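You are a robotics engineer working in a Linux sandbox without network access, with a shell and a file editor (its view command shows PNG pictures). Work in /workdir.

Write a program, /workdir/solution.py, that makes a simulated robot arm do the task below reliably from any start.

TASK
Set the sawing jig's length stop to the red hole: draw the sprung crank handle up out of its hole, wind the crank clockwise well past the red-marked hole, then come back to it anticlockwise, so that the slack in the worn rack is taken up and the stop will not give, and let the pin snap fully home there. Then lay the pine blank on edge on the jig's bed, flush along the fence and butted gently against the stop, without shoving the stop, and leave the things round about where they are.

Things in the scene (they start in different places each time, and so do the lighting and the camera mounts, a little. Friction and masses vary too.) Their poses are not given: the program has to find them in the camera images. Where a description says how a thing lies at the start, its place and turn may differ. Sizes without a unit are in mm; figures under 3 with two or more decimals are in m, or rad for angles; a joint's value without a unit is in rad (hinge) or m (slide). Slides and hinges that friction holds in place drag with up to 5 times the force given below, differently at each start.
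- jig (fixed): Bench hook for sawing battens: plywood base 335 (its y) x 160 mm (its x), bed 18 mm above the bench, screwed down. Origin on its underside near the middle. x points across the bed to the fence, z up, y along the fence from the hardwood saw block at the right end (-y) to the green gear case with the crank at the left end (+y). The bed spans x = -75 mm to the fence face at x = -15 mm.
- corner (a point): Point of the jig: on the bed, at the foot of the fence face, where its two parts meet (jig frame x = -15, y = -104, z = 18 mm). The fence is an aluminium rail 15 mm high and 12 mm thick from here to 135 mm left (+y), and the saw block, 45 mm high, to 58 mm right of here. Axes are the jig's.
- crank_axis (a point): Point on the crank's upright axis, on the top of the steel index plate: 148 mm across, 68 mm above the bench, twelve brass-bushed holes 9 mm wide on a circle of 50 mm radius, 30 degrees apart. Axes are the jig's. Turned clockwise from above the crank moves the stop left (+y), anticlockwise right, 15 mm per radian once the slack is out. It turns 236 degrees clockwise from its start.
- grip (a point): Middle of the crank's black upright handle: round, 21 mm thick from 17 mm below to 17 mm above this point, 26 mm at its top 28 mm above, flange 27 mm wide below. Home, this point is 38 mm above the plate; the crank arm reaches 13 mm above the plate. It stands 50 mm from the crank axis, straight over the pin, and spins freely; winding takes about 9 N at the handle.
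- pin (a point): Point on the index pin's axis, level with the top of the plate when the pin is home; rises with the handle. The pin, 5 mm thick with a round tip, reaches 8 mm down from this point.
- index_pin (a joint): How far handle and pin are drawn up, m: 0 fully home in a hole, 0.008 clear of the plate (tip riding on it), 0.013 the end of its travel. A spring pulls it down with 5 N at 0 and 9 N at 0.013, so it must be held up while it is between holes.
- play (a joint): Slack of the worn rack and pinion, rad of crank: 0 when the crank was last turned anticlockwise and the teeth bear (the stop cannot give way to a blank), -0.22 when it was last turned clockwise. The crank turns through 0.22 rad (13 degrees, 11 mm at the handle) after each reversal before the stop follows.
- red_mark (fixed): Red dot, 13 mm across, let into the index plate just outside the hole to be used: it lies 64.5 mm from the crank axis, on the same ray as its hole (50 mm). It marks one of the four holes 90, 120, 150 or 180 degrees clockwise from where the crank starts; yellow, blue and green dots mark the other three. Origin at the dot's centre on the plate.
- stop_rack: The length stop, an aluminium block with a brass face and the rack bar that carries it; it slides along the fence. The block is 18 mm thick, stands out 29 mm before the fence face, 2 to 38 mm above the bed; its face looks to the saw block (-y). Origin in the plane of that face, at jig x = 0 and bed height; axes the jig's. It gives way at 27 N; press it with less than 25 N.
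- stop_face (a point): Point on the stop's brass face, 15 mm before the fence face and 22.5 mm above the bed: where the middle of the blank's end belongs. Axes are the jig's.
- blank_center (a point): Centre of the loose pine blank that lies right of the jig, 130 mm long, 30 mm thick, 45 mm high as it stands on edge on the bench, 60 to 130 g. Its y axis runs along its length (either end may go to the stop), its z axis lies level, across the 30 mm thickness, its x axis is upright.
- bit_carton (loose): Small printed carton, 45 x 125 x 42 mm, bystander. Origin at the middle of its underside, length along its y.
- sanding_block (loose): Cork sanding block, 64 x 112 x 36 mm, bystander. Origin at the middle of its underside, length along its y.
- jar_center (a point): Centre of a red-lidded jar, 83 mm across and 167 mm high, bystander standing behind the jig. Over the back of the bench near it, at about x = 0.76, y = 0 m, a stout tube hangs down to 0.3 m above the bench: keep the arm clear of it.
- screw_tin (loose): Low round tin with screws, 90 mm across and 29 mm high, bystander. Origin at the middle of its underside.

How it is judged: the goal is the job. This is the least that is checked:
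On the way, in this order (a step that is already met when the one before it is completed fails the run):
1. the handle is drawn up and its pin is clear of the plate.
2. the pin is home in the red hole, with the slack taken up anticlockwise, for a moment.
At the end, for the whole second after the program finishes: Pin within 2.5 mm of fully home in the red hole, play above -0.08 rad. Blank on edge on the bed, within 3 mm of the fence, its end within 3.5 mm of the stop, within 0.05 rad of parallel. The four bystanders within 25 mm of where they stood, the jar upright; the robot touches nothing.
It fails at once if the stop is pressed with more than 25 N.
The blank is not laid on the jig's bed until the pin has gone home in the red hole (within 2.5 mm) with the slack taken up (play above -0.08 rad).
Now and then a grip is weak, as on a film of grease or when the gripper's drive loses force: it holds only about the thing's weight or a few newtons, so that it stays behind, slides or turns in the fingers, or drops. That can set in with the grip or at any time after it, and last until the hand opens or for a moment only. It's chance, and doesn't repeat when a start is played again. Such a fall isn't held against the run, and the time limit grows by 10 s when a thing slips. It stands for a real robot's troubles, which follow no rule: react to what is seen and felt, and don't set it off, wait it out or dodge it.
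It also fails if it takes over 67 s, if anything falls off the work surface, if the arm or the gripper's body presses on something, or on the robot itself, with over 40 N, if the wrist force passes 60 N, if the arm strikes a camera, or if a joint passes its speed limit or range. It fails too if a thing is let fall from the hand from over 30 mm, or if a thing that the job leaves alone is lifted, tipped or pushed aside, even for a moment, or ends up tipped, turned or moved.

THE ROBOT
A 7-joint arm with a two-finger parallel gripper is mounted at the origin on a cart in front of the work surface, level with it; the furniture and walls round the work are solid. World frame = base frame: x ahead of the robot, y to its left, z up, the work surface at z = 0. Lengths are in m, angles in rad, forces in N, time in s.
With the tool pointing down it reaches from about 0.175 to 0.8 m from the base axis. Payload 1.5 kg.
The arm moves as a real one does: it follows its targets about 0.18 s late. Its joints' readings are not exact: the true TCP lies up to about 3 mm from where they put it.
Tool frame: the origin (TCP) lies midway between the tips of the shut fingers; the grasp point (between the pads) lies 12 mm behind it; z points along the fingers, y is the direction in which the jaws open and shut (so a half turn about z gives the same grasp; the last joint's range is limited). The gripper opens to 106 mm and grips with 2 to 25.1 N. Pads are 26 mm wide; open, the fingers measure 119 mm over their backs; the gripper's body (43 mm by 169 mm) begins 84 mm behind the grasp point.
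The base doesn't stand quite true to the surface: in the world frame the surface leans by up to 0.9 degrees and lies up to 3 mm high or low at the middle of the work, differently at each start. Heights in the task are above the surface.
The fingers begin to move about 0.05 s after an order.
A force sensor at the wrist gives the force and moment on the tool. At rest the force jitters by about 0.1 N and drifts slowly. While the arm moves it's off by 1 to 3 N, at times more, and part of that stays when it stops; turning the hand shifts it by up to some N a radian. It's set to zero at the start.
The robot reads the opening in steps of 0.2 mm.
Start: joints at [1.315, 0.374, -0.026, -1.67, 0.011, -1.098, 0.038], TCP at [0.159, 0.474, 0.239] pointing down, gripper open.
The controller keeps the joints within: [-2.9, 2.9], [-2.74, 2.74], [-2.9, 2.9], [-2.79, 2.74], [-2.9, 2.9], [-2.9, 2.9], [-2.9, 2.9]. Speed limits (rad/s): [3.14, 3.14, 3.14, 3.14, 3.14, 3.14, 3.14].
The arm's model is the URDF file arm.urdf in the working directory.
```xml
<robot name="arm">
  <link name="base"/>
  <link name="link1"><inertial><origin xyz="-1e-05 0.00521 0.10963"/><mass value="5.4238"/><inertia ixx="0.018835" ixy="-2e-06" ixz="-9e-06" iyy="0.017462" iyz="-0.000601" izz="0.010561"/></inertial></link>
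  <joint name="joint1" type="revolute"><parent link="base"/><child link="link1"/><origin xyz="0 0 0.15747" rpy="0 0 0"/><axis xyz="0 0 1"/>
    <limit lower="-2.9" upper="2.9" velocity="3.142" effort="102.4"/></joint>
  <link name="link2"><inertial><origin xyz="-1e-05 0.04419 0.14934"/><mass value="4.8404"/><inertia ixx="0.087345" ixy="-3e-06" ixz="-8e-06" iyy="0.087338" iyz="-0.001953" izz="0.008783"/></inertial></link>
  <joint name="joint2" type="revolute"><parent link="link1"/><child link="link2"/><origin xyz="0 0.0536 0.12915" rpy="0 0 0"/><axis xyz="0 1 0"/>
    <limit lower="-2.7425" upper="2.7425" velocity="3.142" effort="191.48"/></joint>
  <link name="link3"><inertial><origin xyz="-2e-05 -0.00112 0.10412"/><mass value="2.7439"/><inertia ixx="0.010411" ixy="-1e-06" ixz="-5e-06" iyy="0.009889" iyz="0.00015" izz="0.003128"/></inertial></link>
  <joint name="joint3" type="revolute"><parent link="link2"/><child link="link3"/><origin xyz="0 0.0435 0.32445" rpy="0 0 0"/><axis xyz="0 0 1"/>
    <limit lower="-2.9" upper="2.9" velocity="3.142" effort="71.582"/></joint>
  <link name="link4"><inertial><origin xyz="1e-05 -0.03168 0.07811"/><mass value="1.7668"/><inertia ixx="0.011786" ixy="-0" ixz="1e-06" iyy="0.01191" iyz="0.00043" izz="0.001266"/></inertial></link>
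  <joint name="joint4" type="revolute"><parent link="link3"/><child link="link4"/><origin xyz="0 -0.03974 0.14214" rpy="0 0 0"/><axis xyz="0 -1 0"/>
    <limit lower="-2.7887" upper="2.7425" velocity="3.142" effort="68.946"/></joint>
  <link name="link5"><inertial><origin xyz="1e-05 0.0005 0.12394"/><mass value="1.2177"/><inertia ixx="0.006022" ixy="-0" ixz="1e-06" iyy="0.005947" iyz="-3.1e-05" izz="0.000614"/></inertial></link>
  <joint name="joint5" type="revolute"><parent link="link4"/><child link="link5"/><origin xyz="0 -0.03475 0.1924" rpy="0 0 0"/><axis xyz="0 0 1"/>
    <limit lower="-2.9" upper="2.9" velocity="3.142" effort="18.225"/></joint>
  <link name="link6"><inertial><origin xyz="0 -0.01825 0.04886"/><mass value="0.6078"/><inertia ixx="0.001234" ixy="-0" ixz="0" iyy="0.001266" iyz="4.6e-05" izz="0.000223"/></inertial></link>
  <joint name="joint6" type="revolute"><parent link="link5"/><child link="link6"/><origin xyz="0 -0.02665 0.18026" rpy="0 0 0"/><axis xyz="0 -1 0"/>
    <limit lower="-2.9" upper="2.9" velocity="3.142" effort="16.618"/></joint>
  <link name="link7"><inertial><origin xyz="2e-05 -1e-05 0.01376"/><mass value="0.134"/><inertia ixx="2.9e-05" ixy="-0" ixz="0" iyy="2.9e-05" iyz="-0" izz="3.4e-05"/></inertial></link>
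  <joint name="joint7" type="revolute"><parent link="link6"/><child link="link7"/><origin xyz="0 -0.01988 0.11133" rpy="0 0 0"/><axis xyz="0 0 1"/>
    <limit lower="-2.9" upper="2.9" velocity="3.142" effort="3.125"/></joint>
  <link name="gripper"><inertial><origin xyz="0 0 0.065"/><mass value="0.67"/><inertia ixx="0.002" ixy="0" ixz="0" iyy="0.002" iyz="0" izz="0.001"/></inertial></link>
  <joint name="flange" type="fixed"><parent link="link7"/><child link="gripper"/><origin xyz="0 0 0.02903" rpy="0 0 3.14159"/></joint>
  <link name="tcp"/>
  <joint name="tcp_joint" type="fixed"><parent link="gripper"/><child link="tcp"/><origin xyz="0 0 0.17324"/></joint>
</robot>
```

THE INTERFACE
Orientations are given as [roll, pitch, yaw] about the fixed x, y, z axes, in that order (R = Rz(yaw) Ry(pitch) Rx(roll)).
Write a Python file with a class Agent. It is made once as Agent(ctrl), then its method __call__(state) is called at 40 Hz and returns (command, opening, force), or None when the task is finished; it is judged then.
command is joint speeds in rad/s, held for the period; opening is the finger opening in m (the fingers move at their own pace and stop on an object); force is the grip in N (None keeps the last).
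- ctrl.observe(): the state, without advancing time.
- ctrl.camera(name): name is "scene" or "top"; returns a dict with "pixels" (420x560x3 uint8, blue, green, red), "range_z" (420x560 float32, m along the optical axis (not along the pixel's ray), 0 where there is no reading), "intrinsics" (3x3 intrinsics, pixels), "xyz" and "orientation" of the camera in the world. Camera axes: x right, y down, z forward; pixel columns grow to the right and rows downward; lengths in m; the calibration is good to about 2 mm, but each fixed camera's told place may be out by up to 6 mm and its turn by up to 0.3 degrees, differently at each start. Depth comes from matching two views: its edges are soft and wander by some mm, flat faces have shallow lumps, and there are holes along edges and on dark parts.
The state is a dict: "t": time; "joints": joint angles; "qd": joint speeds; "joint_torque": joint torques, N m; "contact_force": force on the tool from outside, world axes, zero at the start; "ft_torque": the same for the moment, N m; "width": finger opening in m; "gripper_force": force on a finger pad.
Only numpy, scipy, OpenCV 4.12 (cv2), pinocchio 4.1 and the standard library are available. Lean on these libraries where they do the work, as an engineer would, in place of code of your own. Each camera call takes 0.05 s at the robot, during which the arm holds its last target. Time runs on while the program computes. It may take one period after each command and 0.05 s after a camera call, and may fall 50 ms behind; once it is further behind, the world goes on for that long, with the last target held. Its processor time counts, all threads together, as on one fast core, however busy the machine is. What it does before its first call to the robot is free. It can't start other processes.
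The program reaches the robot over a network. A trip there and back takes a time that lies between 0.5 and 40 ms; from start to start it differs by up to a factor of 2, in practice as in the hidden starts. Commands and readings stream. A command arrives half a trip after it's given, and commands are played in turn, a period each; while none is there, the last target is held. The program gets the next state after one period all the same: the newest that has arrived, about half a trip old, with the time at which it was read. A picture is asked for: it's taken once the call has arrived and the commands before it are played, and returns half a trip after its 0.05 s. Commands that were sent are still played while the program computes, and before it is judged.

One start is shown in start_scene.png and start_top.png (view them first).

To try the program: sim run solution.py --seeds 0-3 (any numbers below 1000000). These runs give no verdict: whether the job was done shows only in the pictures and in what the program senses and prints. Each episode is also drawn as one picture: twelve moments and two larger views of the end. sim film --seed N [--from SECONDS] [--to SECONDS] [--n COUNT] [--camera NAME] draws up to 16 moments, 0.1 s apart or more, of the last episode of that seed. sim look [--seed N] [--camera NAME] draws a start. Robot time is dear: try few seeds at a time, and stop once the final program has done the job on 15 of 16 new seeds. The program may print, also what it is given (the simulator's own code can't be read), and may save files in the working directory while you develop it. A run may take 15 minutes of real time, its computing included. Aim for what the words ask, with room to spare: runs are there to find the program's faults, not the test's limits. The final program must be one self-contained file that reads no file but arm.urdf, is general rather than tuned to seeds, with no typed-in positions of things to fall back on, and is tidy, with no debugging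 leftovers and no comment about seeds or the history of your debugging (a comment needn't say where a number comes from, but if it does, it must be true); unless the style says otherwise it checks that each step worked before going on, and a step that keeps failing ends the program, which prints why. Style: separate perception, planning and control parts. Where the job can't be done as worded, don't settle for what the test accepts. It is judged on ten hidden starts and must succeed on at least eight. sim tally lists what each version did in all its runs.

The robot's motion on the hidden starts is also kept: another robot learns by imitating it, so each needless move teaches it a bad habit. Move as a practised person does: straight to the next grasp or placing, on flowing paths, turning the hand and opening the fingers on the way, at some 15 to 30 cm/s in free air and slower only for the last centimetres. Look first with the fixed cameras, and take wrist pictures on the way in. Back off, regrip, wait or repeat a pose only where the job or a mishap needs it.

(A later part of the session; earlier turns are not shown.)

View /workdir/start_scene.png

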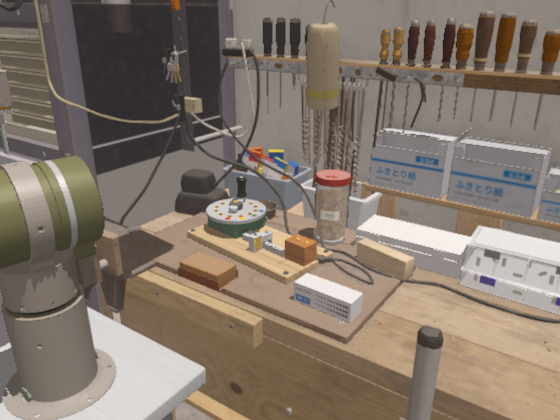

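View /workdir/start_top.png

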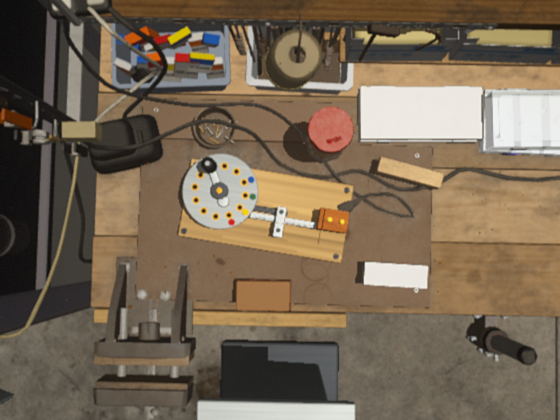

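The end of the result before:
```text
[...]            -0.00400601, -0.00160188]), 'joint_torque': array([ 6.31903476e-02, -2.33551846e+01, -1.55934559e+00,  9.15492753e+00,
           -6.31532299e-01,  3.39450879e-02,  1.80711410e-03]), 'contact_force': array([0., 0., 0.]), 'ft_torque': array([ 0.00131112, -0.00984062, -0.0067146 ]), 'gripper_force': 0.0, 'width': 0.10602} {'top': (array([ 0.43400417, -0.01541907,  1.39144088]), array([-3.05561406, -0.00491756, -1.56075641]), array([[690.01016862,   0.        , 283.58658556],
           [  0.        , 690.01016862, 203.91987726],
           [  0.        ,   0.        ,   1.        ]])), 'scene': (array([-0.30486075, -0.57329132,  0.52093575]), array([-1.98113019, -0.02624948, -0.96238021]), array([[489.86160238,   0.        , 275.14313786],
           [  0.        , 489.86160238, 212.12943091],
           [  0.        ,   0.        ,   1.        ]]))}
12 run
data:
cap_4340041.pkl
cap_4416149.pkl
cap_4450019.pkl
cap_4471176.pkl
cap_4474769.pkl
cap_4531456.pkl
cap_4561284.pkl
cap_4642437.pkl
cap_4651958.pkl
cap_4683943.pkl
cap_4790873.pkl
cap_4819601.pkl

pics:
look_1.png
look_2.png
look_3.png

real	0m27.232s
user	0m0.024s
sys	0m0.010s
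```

```bash
cd /workdir; i=0; for k in 4651958 4819601 4471176 4450019 4790873 4416149 4642437 4561284 4474769 4531456 4683943 4340041; do mv data/cap_$k.pkl data/s$i.pkl; i=$((i+1)); done
cat > v.py <<'E'
import numpy as np, pickle, cv2
from scipy.spatial.transform import Rotation as Ro
def load(i): return pickle.load(open(f'data/s{i}.pkl','rb'))
def cloud(c):
    K=c['intrinsics'];R=Ro.from_euler('xyz',c['orientation']).as_matrix()
    v,u=np.mgrid[:420,:560];z=c['range_z']
    return np.stack([(u-K[0,2])/K[0,0]*z,(v-K[1,2])/K[1,1]*z,z],-1)@R.T+c['xyz']
if __name__=='__main__':
    ims=[load(i)['top']['pixels'][80:330,130:470] for i in range(12)]
    cv2.imwrite('pics/a.png',cv2.resize(np.vstack([np.hstack(ims[i:i+3]) for i in range(0,12,3)]),None,fx=1.5,fy=1.5,interpolation=cv2.INTER_CUBIC))
    d=load(0);o=[]
    for n,sl in (('top',np.s_[130:290,160:460]),('scene',np.s_[160:320,150:450])):
        P=cloud(d[n]);h=cv2.applyColorMap(np.clip((P[...,2]+.01)/.14*255,0,255).astype(np.uint8),cv2.COLORMAP_TURBO);h[d[n]['range_z']==0]=0
        o.append(np.vstack([cv2.resize(d[n]['pixels'][sl],None,fx=5,fy=5,interpolation=cv2.INTER_CUBIC),cv2.resize(h[sl],None,fx=5,fy=5,interpolation=cv2.INTER_NEAREST)]))
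    cv2.imwrite('pics/b.png',o[0]);cv2.imwrite('pics/c.png',o[1])
E
python3 v.py
```

View /workdir/pics/a.png

View /workdir/pics/b.png

View /workdir/pics/c.png

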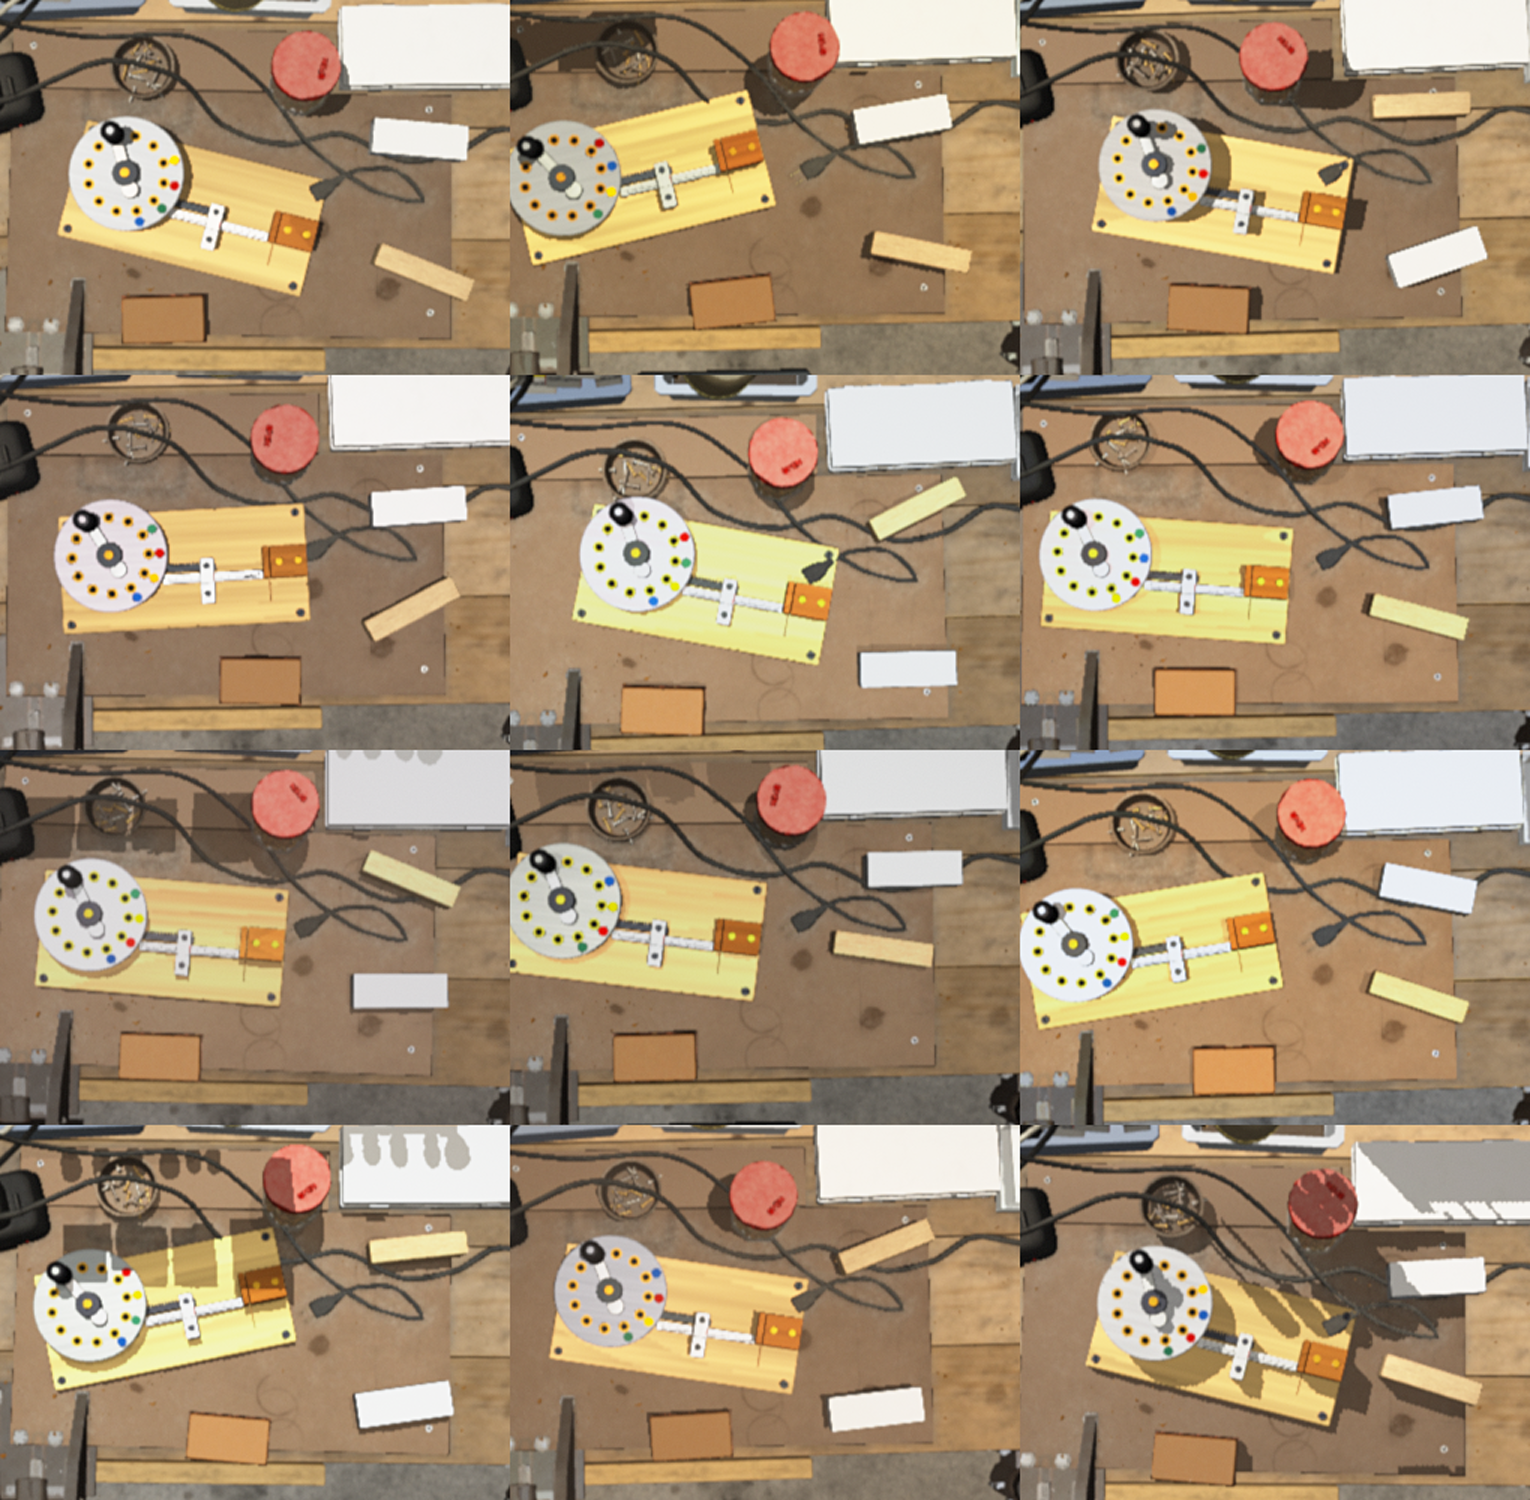

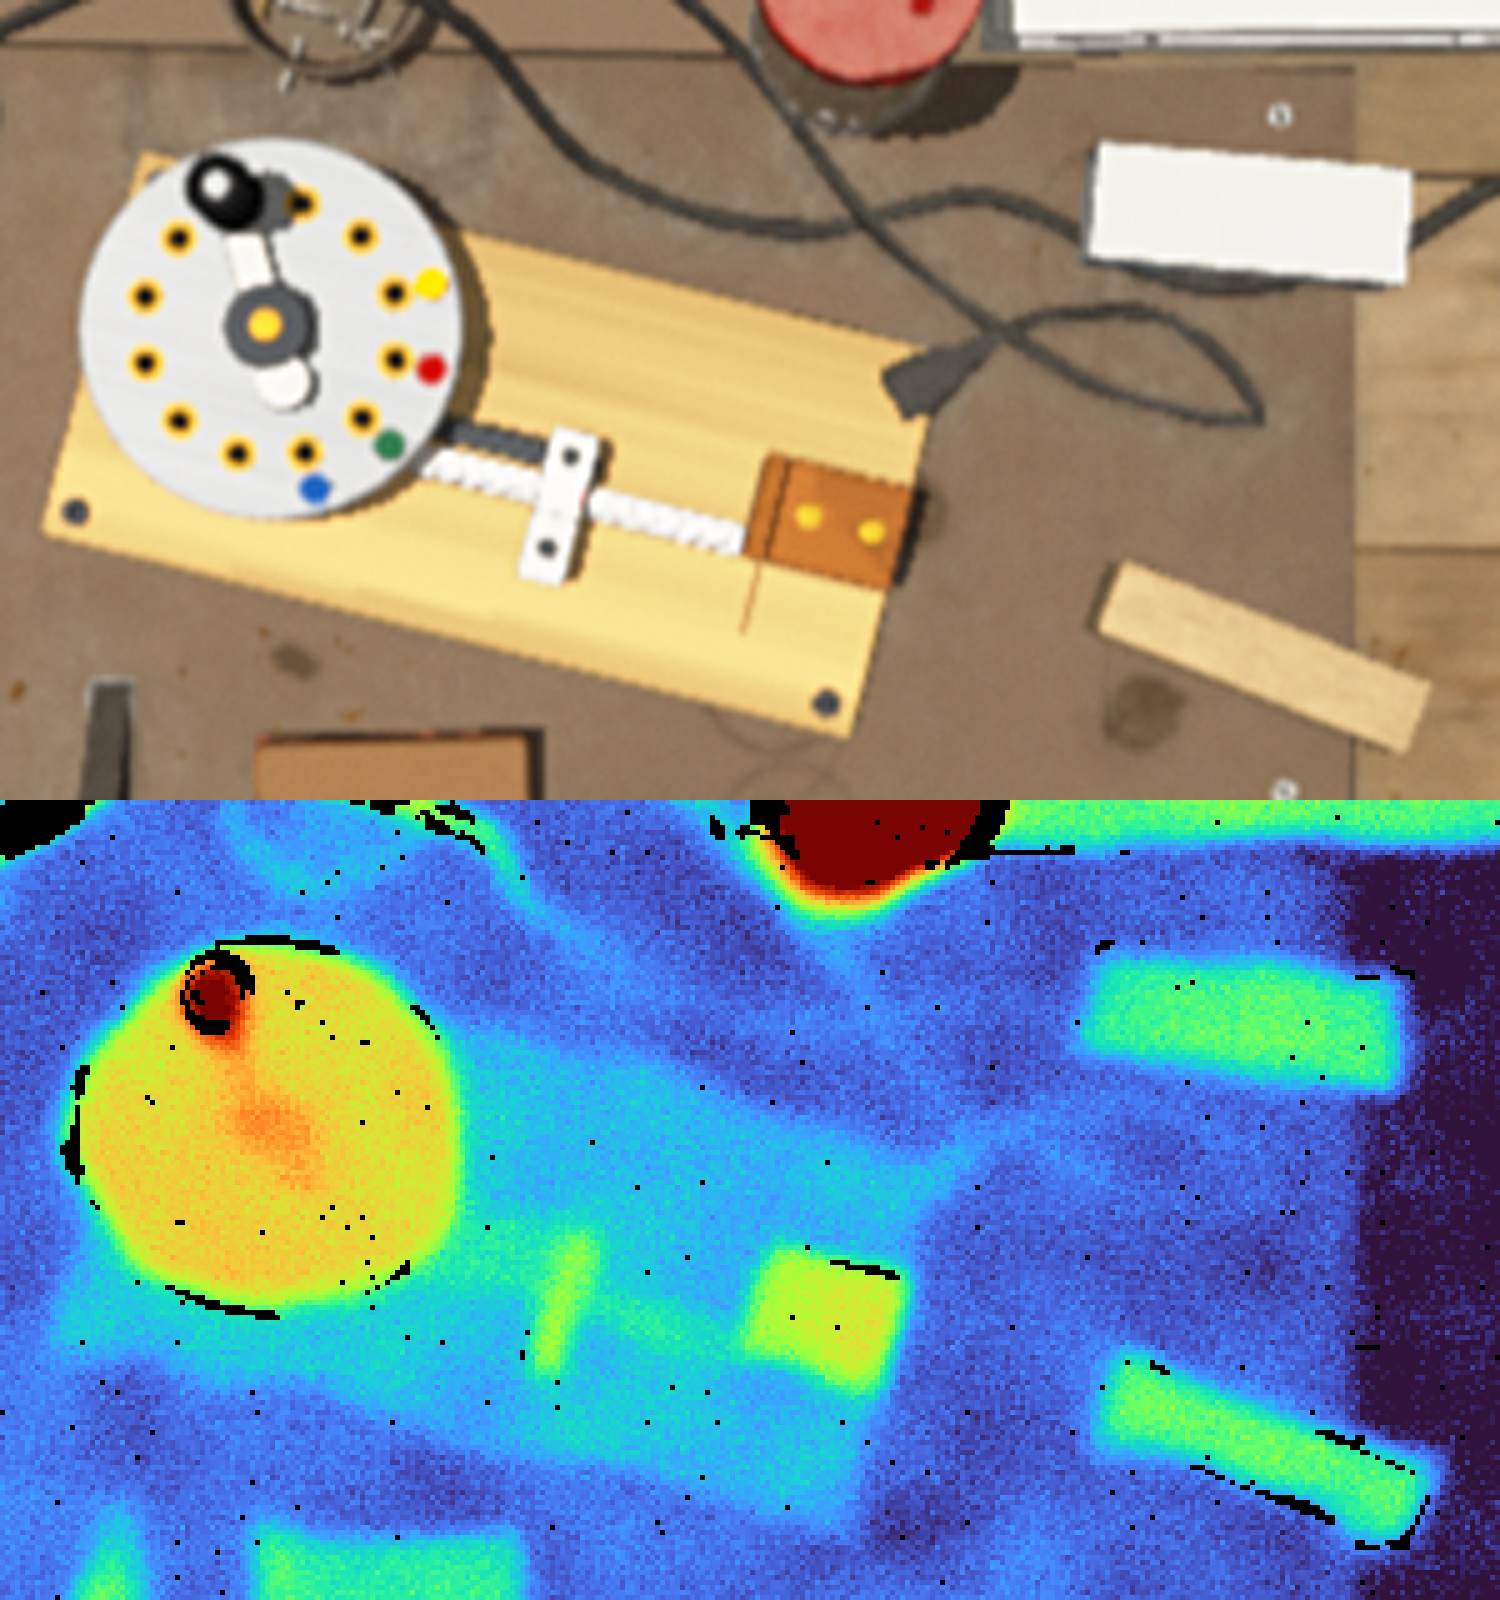

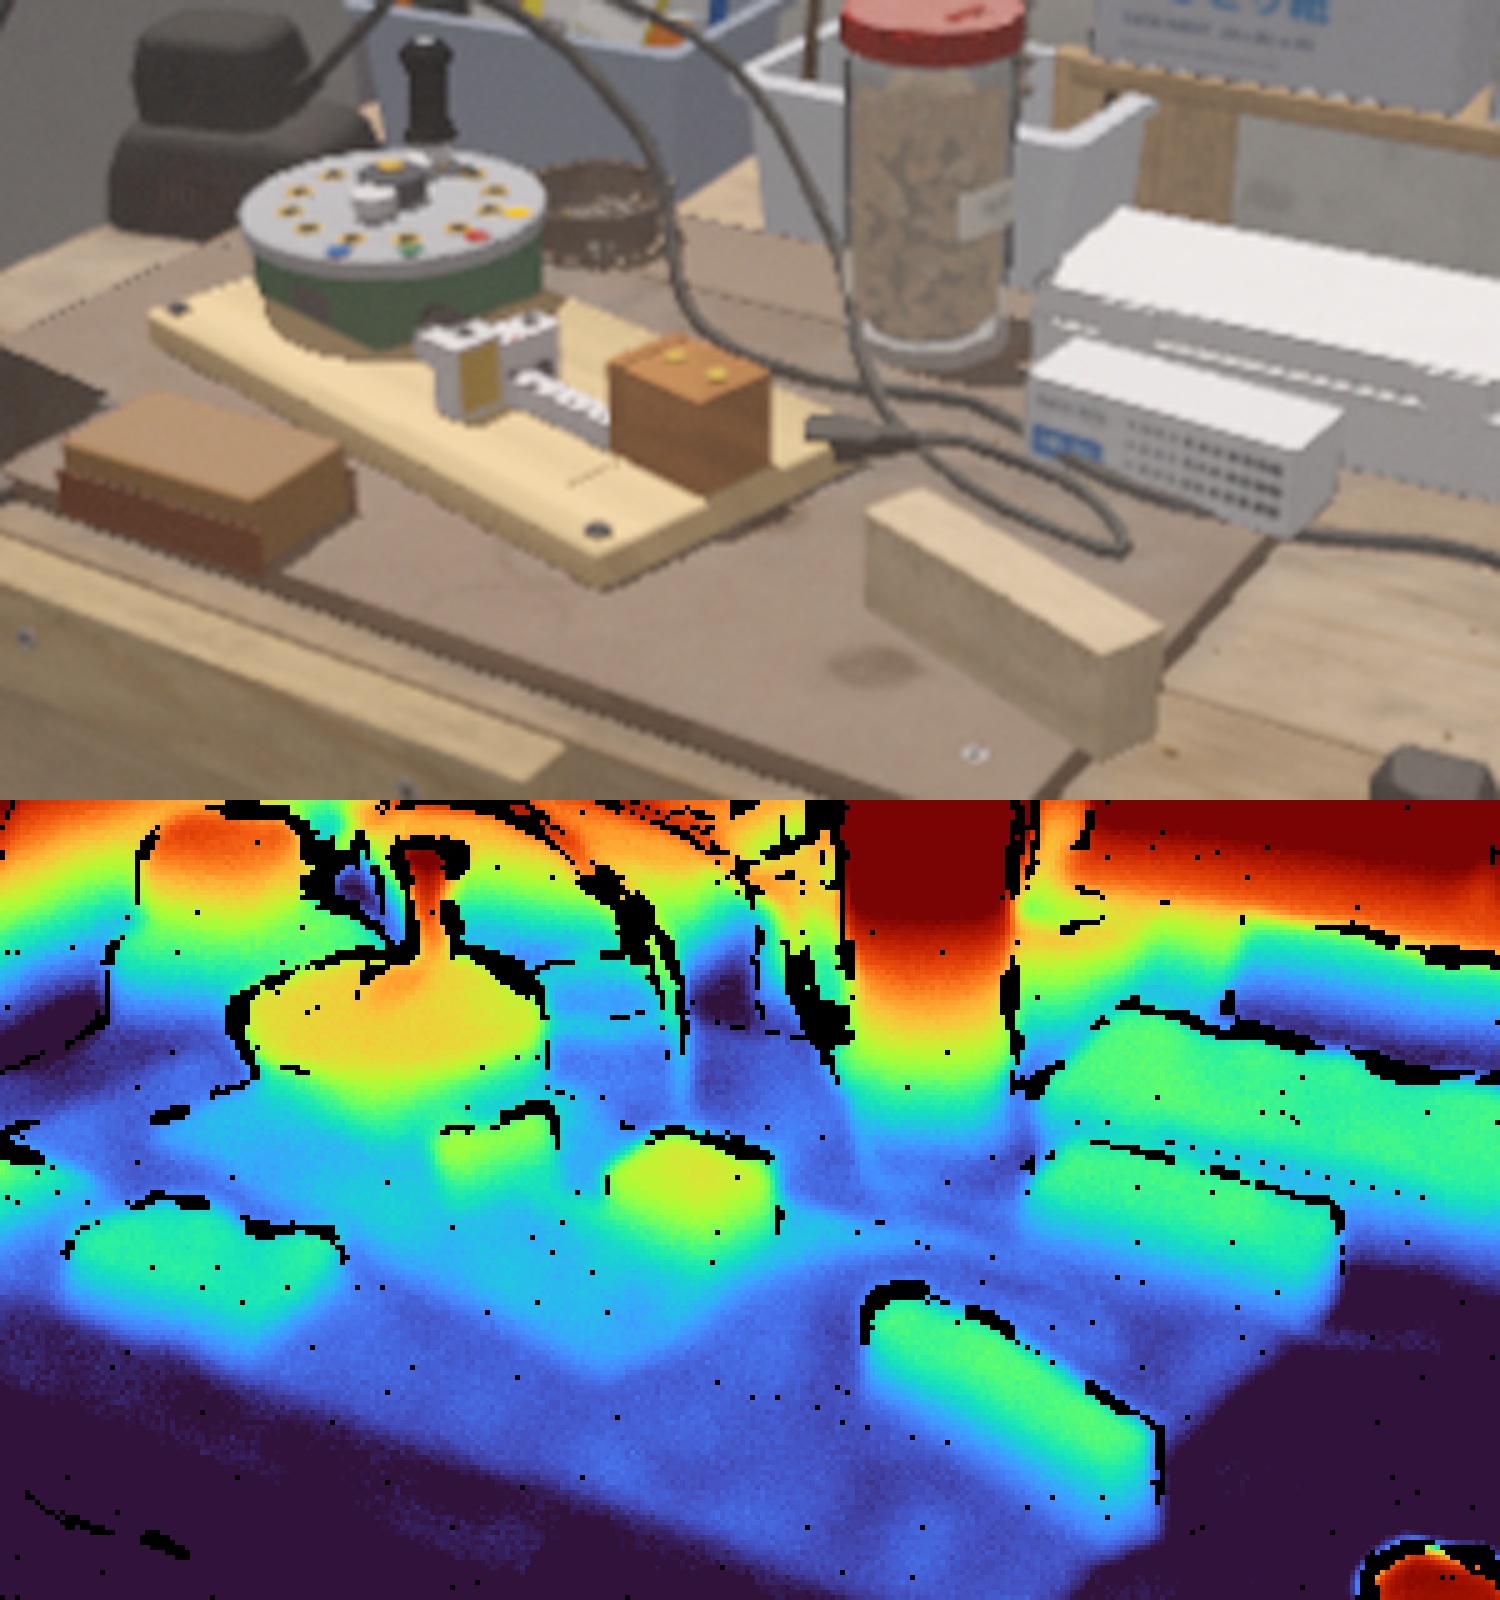

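```bash
cd /workdir; cat > p1.py <<'E'
from v import *
from scipy.optimize import minimize
from scipy.ndimage import map_coordinates
def plane(P,ok):
    m=ok&(P[...,0]>.3)&(P[...,0]<.65)&(abs(P[...,1])<.28)&(abs(P[...,2])<.02)
    Q=P[m];A=np.c_[Q[:,0]-.47,Q[:,1],np.ones(len(Q))];k=Q[:,2]<np.percentile(Q[:,2],60)
    for s in (.008,.006,.005,.004,.004,.004,.004,.004):
        c=np.linalg.lstsq(A[k],Q[k,2],rcond=None)[0];k=abs(A@c-Q[:,2])<s
    return c
def ortho(c,X):
    K=c['intrinsics'];R=Ro.from_euler('xyz',c['orientation']).as_matrix()
    p=(X-c['xyz'])@R@K.T;uv=(p[...,:2]/p[...,2:]).astype(np.float32)
    return cv2.remap(c['pixels'],uv[...,0],uv[...,1],cv2.INTER_CUBIC)
rows=[]
for i in range(12):
    d=load(i);s='';row=[]
    for n in('top','scene','top2'):
        P=cloud(d[n]);ok=d[n]['range_z']>0;c=plane(P,ok)
        h=P[...,2]-((P[...,0]-.47)*c[0]+P[...,1]*c[1]+c[2])
        m=ok&(abs(h-.068)<.008)&(P[...,0]>.3)&(P[...,0]<.62)&(P[...,1]>.03)&(P[...,1]<.3)
        Q=P[m];ce=np.median(Q,0)
        for _ in range(5): k=np.linalg.norm(Q[:,:2]-ce[:2],axis=1)<.085;ce=Q[k].mean(0)
        r=np.linalg.norm(Q[:,:2]-ce[:2],axis=1);k=(r>.03)&(r<.062)
        s+=f'{n} tilt {np.degrees(c[:2]).round(2)} z {c[2]*1e3:.1f} plate {(ce*1e3).round(1)} h {np.median(h[m][k])*1e3:.1f} | '
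        g=np.arange(90,-90,-1)*1e-3;X=np.stack(np.broadcast_arrays(ce[0]+g[:,None],ce[1]+g[None],np.median(Q[k,2])),-1)
        if n!='top2':row.append(ortho(d[n],X))
    print(i,s);rows.append(np.hstack(row))
cv2.imwrite('pics/a.png',np.vstack([np.hstack(rows[i:i+4]) for i in (0,4,8)]))
E
python3 p1.py
```

View /workdir/pics/a.png

```text
0 top tilt [0.03 0.39] z 7.5 plate [557.8 122.4  76. ] h 67.5 | scene tilt [ 3.6  -0.61] z 3.7 plate [536.4 106.6  75.3] h 69.0 | top2 tilt [0.29 0.32] z 7.9 plate [557.4 124.2  76.3] h 67.1 | 
1 top tilt [-0.73  0.15] z 5.0 plate [528.4 195.3  72.1] h 67.4 | scene tilt [4.08 1.1 ] z 2.5 plate [508.2 181.3  72.6] h 62.0 | top2 tilt [-0.22  0.12] z 4.8 plate [528.2 196.5  72.4] h 67.3 | 
2 top tilt [0.79 0.66] z 8.0 plate [556.8  99.4  78.1] h 67.8 | scene tilt [1.45 0.68] z 0.9 plate [535.9  92.6  70.2] h 66.3 | top2 tilt [0.88 0.59] z 8.6 plate [555.9 100.1  77.9] h 66.6 | 
3 top tilt [ 1.16 -0.01] z 1.0 plate [533.7 127.9  69. ] h 66.4 | scene tilt [2.18 0.1 ] z -5.7 plate [522.6 127.1  63.5] h 66.6 | top2 tilt [1.13 0.09] z 0.9 plate [531.9 129.4  69.3] h 66.8 | 
4 top tilt [ 0.04 -0.36] z -5.4 plate [560.2  99.6  61.8] h 67.4 | scene tilt [3.59 0.23] z 1.6 plate [541.9  89.1  71.7] h 64.5 | top2 tilt [ 0.07 -0.37] z -5.2 plate [560.2  99.4  62.3] h 67.8 | 
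5 top tilt [0.26 0.86] z -4.5 plate [545.6 176.1  65.7] h 66.9 | scene tilt [ 2.49 -1.42] z -5.2 plate [528.7 144.1  64.9] h 72.1 | top2 tilt [0.08 0.97] z -4.3 plate [544.8 175.6  65.4] h 66.0 | 
6 top tilt [0.09 0.11] z 9.7 plate [549.8 149.3  77.8] h 67.6 | scene tilt [ 2.47 -1.81] z 1.2 plate [534.5 140.1  70.8] h 72.3 | top2 tilt [ 0.03 -0.03] z 9.7 plate [547.4 149.1  77.1] h 67.5 | 
7 top tilt [1.8 0.9] z 1.9 plate [567.2 178.9  73.5] h 65.0 | scene tilt [2.52 0.24] z 0.1 plate [551.7 164.1  70.4] h 65.7 | top2 tilt [1.63 0.89] z 1.9 plate [564.7 181.8  73.6] h 65.5 | 
8 top tilt [ 0.17 -0.14] z 2.9 plate [531.6 193.7  70.5] h 68.1 | scene tilt [ 2.06 -1.07] z -0.2 plate [521.  181.4  66.2] h 68.0 | top2 tilt [ 0.45 -0.03] z 3.3 plate [531.9 192.2  70.6] h 66.5 | 
9 top tilt [ 0.31 -0.24] z -1.8 plate [538.4 176.2  65.4] h 67.9 | scene tilt [4.75 1.37] z 4.8 plate [509.2 174.8  76. ] h 62.7 | top2 tilt [ 0.02 -0.1 ] z -2.0 plate [540.8 177.   65.6] h 68.2 | 
10 top tilt [-0.1   0.63] z -0.4 plate [557.5 123.1  67.7] h 66.7 | scene tilt [4.66 1.4 ] z 3.2 plate [535.5 122.   76.5] h 63.9 | top2 tilt [-0.03  0.58] z -0.1 plate [556.8 126.3  68.3] h 66.8 | 
11 top tilt [ 1.09 -0.4 ] z -6.8 plate [552.6 100.6  61.4] h 67.2 | scene tilt [ 1.69 -0.57] z -3.6 plate [541.6  93.   62.7] h 64.1 | top2 tilt [ 1.09 -0.38] z -6.1 plate [552.8  98.8  61.4] h 66.5 |
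```

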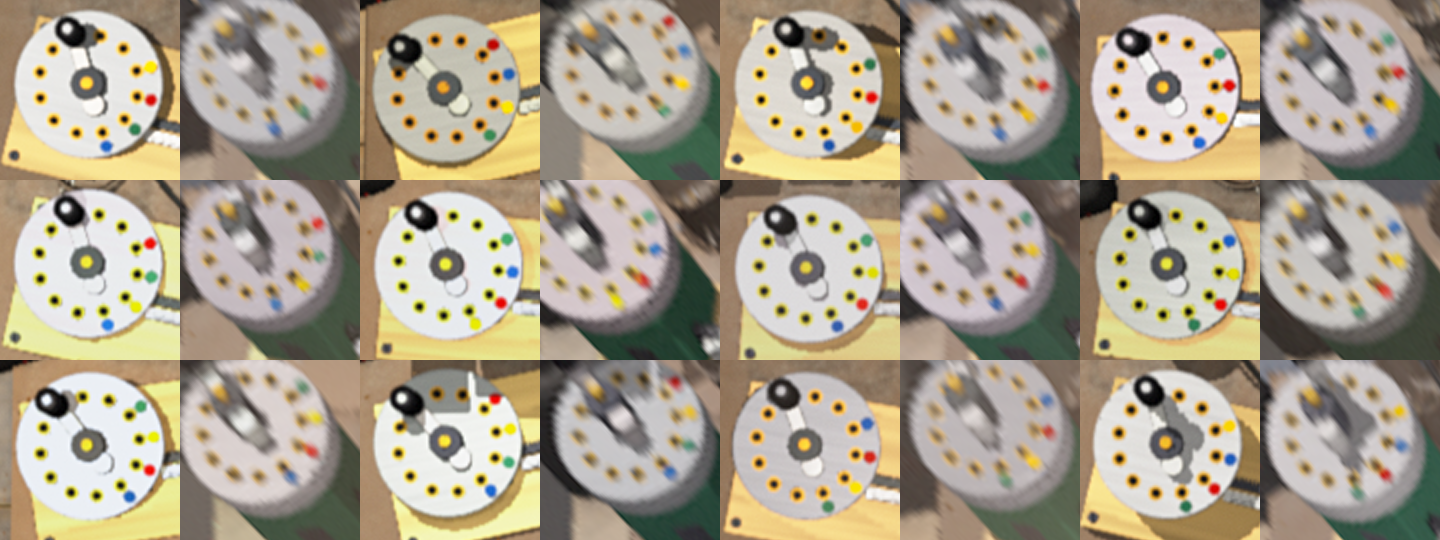

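```bash
cd /workdir; cat > perc.py <<'E'
import cv2
import numpy as np
from scipy import ndimage, optimize
from scipy.spatial.transform import Rotation

cv2.setNumThreads(1)
PLATE_HEIGHT = 0.068
HOLE_RADIUS = 0.050
DOT_RADIUS = 0.0645
HOLE_PITCH = np.pi / 6
MM = 0.001
class Failure(Exception): pass

def ray(angle):
    angle = np.asarray(angle, float)
    return np.stack([np.cos(angle), np.sin(angle), np.zeros_like(angle)], -1)

class View:
    """One colour and depth picture, in world coordinates."""

    def __init__(self, shot, shift=np.zeros(3)):
        self.pixels = shot["pixels"]
        self.K = np.asarray(shot["intrinsics"])
        self.R = Rotation.from_euler("xyz", shot["orientation"]).as_matrix()
        self.eye = np.asarray(shot["xyz"]) + shift
        depth = shot["range_z"]
        v, u = np.nonzero(depth > 0)
        rays = np.c_[u, v, np.ones(len(u))] @ (self.R @ np.linalg.inv(self.K)).T
        points = rays * depth[v, u, None] + self.eye
        near = np.all((points > WORK_MIN) & (points < WORK_MAX), axis=1)
        self.points = points[near]
        self.colours = self.pixels[v[near], u[near]].astype(float)

    def colour_at(self, points):
        """Colours (blue, green, red) seen at a 2-D array of world points."""
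        p = (points - self.eye) @ self.R @ self.K.T
        uv = (p[..., :2] / p[..., 2:]).astype(np.float32)
        return cv2.remap(self.pixels, uv[..., 0], uv[..., 1], cv2.INTER_CUBIC).astype(np.float32)

WORK_MIN=np.array([.2,-.5,-.03]);WORK_MAX=np.array([.72,.35,.25])
def cells(points,size):
    return tuple(((points[:,:2]-WORK_MIN[:2])/size).astype(int).T)
def height_map(points,size):
    grid=np.full(np.ceil((WORK_MAX-WORK_MIN)[:2]/size).astype(int)+1,-1.,np.float32)
    np.maximum.at(grid,cells(points,size),points[:,2].astype(np.float32))
    return grid

def find_plate(view):
    size=4*MM
    level=(np.abs(height_map(view.points,size)-PLATE_HEIGHT)<0.014).astype(np.float32)
    r=np.hypot(*np.mgrid[-25:26,-25:26])*size
    kernel=(r<0.07)-0.7*((r>0.082)&(r<0.1))
    score=cv2.filter2D(level,-1,kernel.astype(np.float32),borderType=cv2.BORDER_CONSTANT)
    return WORK_MIN[:2]+(np.array(np.unravel_index(score.argmax(),score.shape))+.5)*size

def fit_ring(view,xy,phases):
    for _ in range(2):
        r=np.linalg.norm(view.points[:,:2]-xy,axis=1)
        z=np.median(view.points[(r>.032)&(r<.06),2])
        g=np.arange(-90,91)*MM
        image=view.colour_at(np.stack(np.broadcast_arrays(xy[0]+g[:,None],xy[1]+g[None],z),-1))
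        brass=(image[...,1:].mean(-1)-image[...,0])/(cv2.GaussianBlur(image.mean(-1),(0,0),4)+20)
        brass=np.clip(brass,0,.6)
        blobs=cv2.GaussianBlur(brass,(0,0),3.5)-cv2.GaussianBlur(brass,(0,0),6)
        def score(x,y,ph):
            a=np.asarray(ph)[...,None]+np.arange(12)*HOLE_PITCH
            c=np.broadcast_arrays(90+np.asarray(x)[...,None]+50*np.cos(a),90+np.asarray(y)[...,None]+50*np.sin(a))
            return ndimage.map_coordinates(blobs,c,order=1).sum(-1)
        G=np.meshgrid(np.arange(-20,21,2.),np.arange(-20,21,2.),phases,indexing='ij')
        k=score(*G).argmax();p0=np.array([a.flat[k] for a in G])*[1,1,50]
        res=optimize.minimize(lambda p:-score(p[0],p[1],p[2]/50),p0,method='Nelder-Mead',options=dict(initial_simplex=p0+np.vstack([np.zeros(3),np.eye(3)]),xatol=.02,fatol=1))
        xy=xy+res.x[:2]*MM;phases=np.array([res.x[2]/50])
    return np.r_[xy,z],phases[0],-res.fun
E
cat > p2.py <<'E'
from v import load
from perc import *
import time,pickle
ims=[];D=[];out=[]
for i in range(12):
    d=load(i);t=time.time()
    top=View(d['top']);c,ph,s=fit_ring(top,find_plate(top),np.arange(0,HOLE_PITCH,.04));t=time.time()-t
    top2=View(d['top2']);c3,ph3,s3=fit_ring(top2,find_plate(top2),np.arange(0,HOLE_PITCH,.04))
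    sc=View(d['scene']);c2,ph2,s2=fit_ring(sc,c[:2],np.array([ph]))
    sc2=View(d['scene2']);c4,ph4,s4=fit_ring(sc2,c[:2],np.array([ph]))
    a=ph+np.arange(12)*HOLE_PITCH;col=top.colour_at((c+DOT_RADIUS*ray(a))[None])[0]
    ch=(col.max(1)-col.min(1))/(col.max(1)+10);k=np.argmax([np.roll(ch,-j)[:4].sum() for j in range(12)])
    yaw=(a[k]+np.radians(150)+np.pi)%(2*np.pi)-np.pi
    print(i,(c*1e3).round(1),((c2-c)*1e3).round(1),((c3-c)*1e3).round(1),((c4-c2)*1e3).round(1),np.degrees([yaw,ph2-ph,ph3-ph]).round(2),round(s,2),round(s2,2),round(t,3));D.append(c2-c)
    gx=np.arange(100,-130,-.5)*MM;gy=np.arange(90,-290,-.5)*MM
    ims.append([top.colour_at(c+gx[:,None,None]*ray(yaw)+gy[None,:,None]*ray(yaw+np.pi/2)+[0,0,z-.068]) for z in (.018,.033,.056,.063)])
print(np.mean(D,0)*1e3,np.std(D,0)*1e3)
M=np.mean(ims,0);pickle.dump(M,open('data/M.pkl','wb'))
cv2.imwrite('pics/a.png',np.vstack([np.hstack(M[:2]),np.hstack(M[2:])]))
E
python3 p2.py
```

View /workdir/pics/a.png

```text
0 [564.  123.9  76.3] [-1.7 -3.  -1.7] [-0.  -0.   0.1] [ 1.   0.7 -0.5] [-1.687e+01  2.300e-01 -1.000e-02] 1.37 0.89 0.05
1 [529.8 203.4  72.5] [  5.1 -10.1  -4.1] [-0.3 -0.2  0.6] [-0.4 -0.3  0.2] [12.69 -0.84  0.06] 1.11 1.05 0.044
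2 [562.9 104.2  78.8] [ -5.   -0.9 -10.1] [-0.1  0.2 -0.8] [ 0.6  0.2 -0.3] [-11.35  -2.56  -0.07] 1.24 1.04 0.036
3 [535.2 136.5  68.8] [-0.9  6.5 -4.5] [ 0.1 -0.1  0.6] [ 1.7  1.4 -0.9] [2.76 1.86 0.01] 1.3 0.99 0.036
4 [565.8 103.7  62.1] [ 6.  -2.1  7. ] [0.1 0.  0.7] [-0.3 -0.2  0.2] [-1.262e+01 -8.000e-02 -1.000e-02] 1.32 1.06 0.042
5 [551.  175.8  65.7] [1.9 3.  2.6] [ 0.2  0.2 -0.4] [-1.2 -1.1  0.6] [-5.49 -1.8   0.03] 1.36 0.95 0.04
6 [550.7 147.5  78.1] [ 3.  12.9 -4.1] [-0.1  0.1 -0.5] [-3.5 -3.8  2.2] [-3.48 -0.5  -0.03] 1.17 0.8 0.041
7 [575.  182.1  73.4] [-0.5 -2.7 -4.2] [-0.   0.   0.2] [-0.1 -0.3  0.1] [-7.61 -2.48 -0.03] 1.2 0.87 0.036
8 [535.2 195.2  71.3] [ 5.8  3.7 -3.2] [ 0.1  0.6 -0.8] [-0.9 -0.9  0.5] [ 9.73 -0.68 -0.14] 1.41 1.05 0.037
9 [544.  180.6  66.1] [-3.3  3.8  2.3] [-0.  -0.   0.4] [-1.5 -1.5  0.9] [ 1.263e+01 -8.900e-01 -1.000e-02] 1.33 1.11 0.037
10 [562.2 127.1  67.7] [8.2 0.3 5.3] [-0.1 -0.1  0.9] [ 1.9  1.5 -0.9] [-13.9   1.6  -0. ] 1.33 0.92 0.036
11 [557.9 106.8  61.3] [ 4.5 -3.7 -0.2] [ 0.1  0.  -0.3] [-0.3 -0.1  0.1] [-13.35  -0.61  -0.  ] 1.28 0.91 0.035
[ 1.90667202  0.64189787 -1.23996621] [3.99157381 5.61424327 4.63193355]
[ WARN:0@3.338] global loadsave.cpp:1063 imwrite_ Unsupported depth image for selected encoder is fallbacked to CV_8U.
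```

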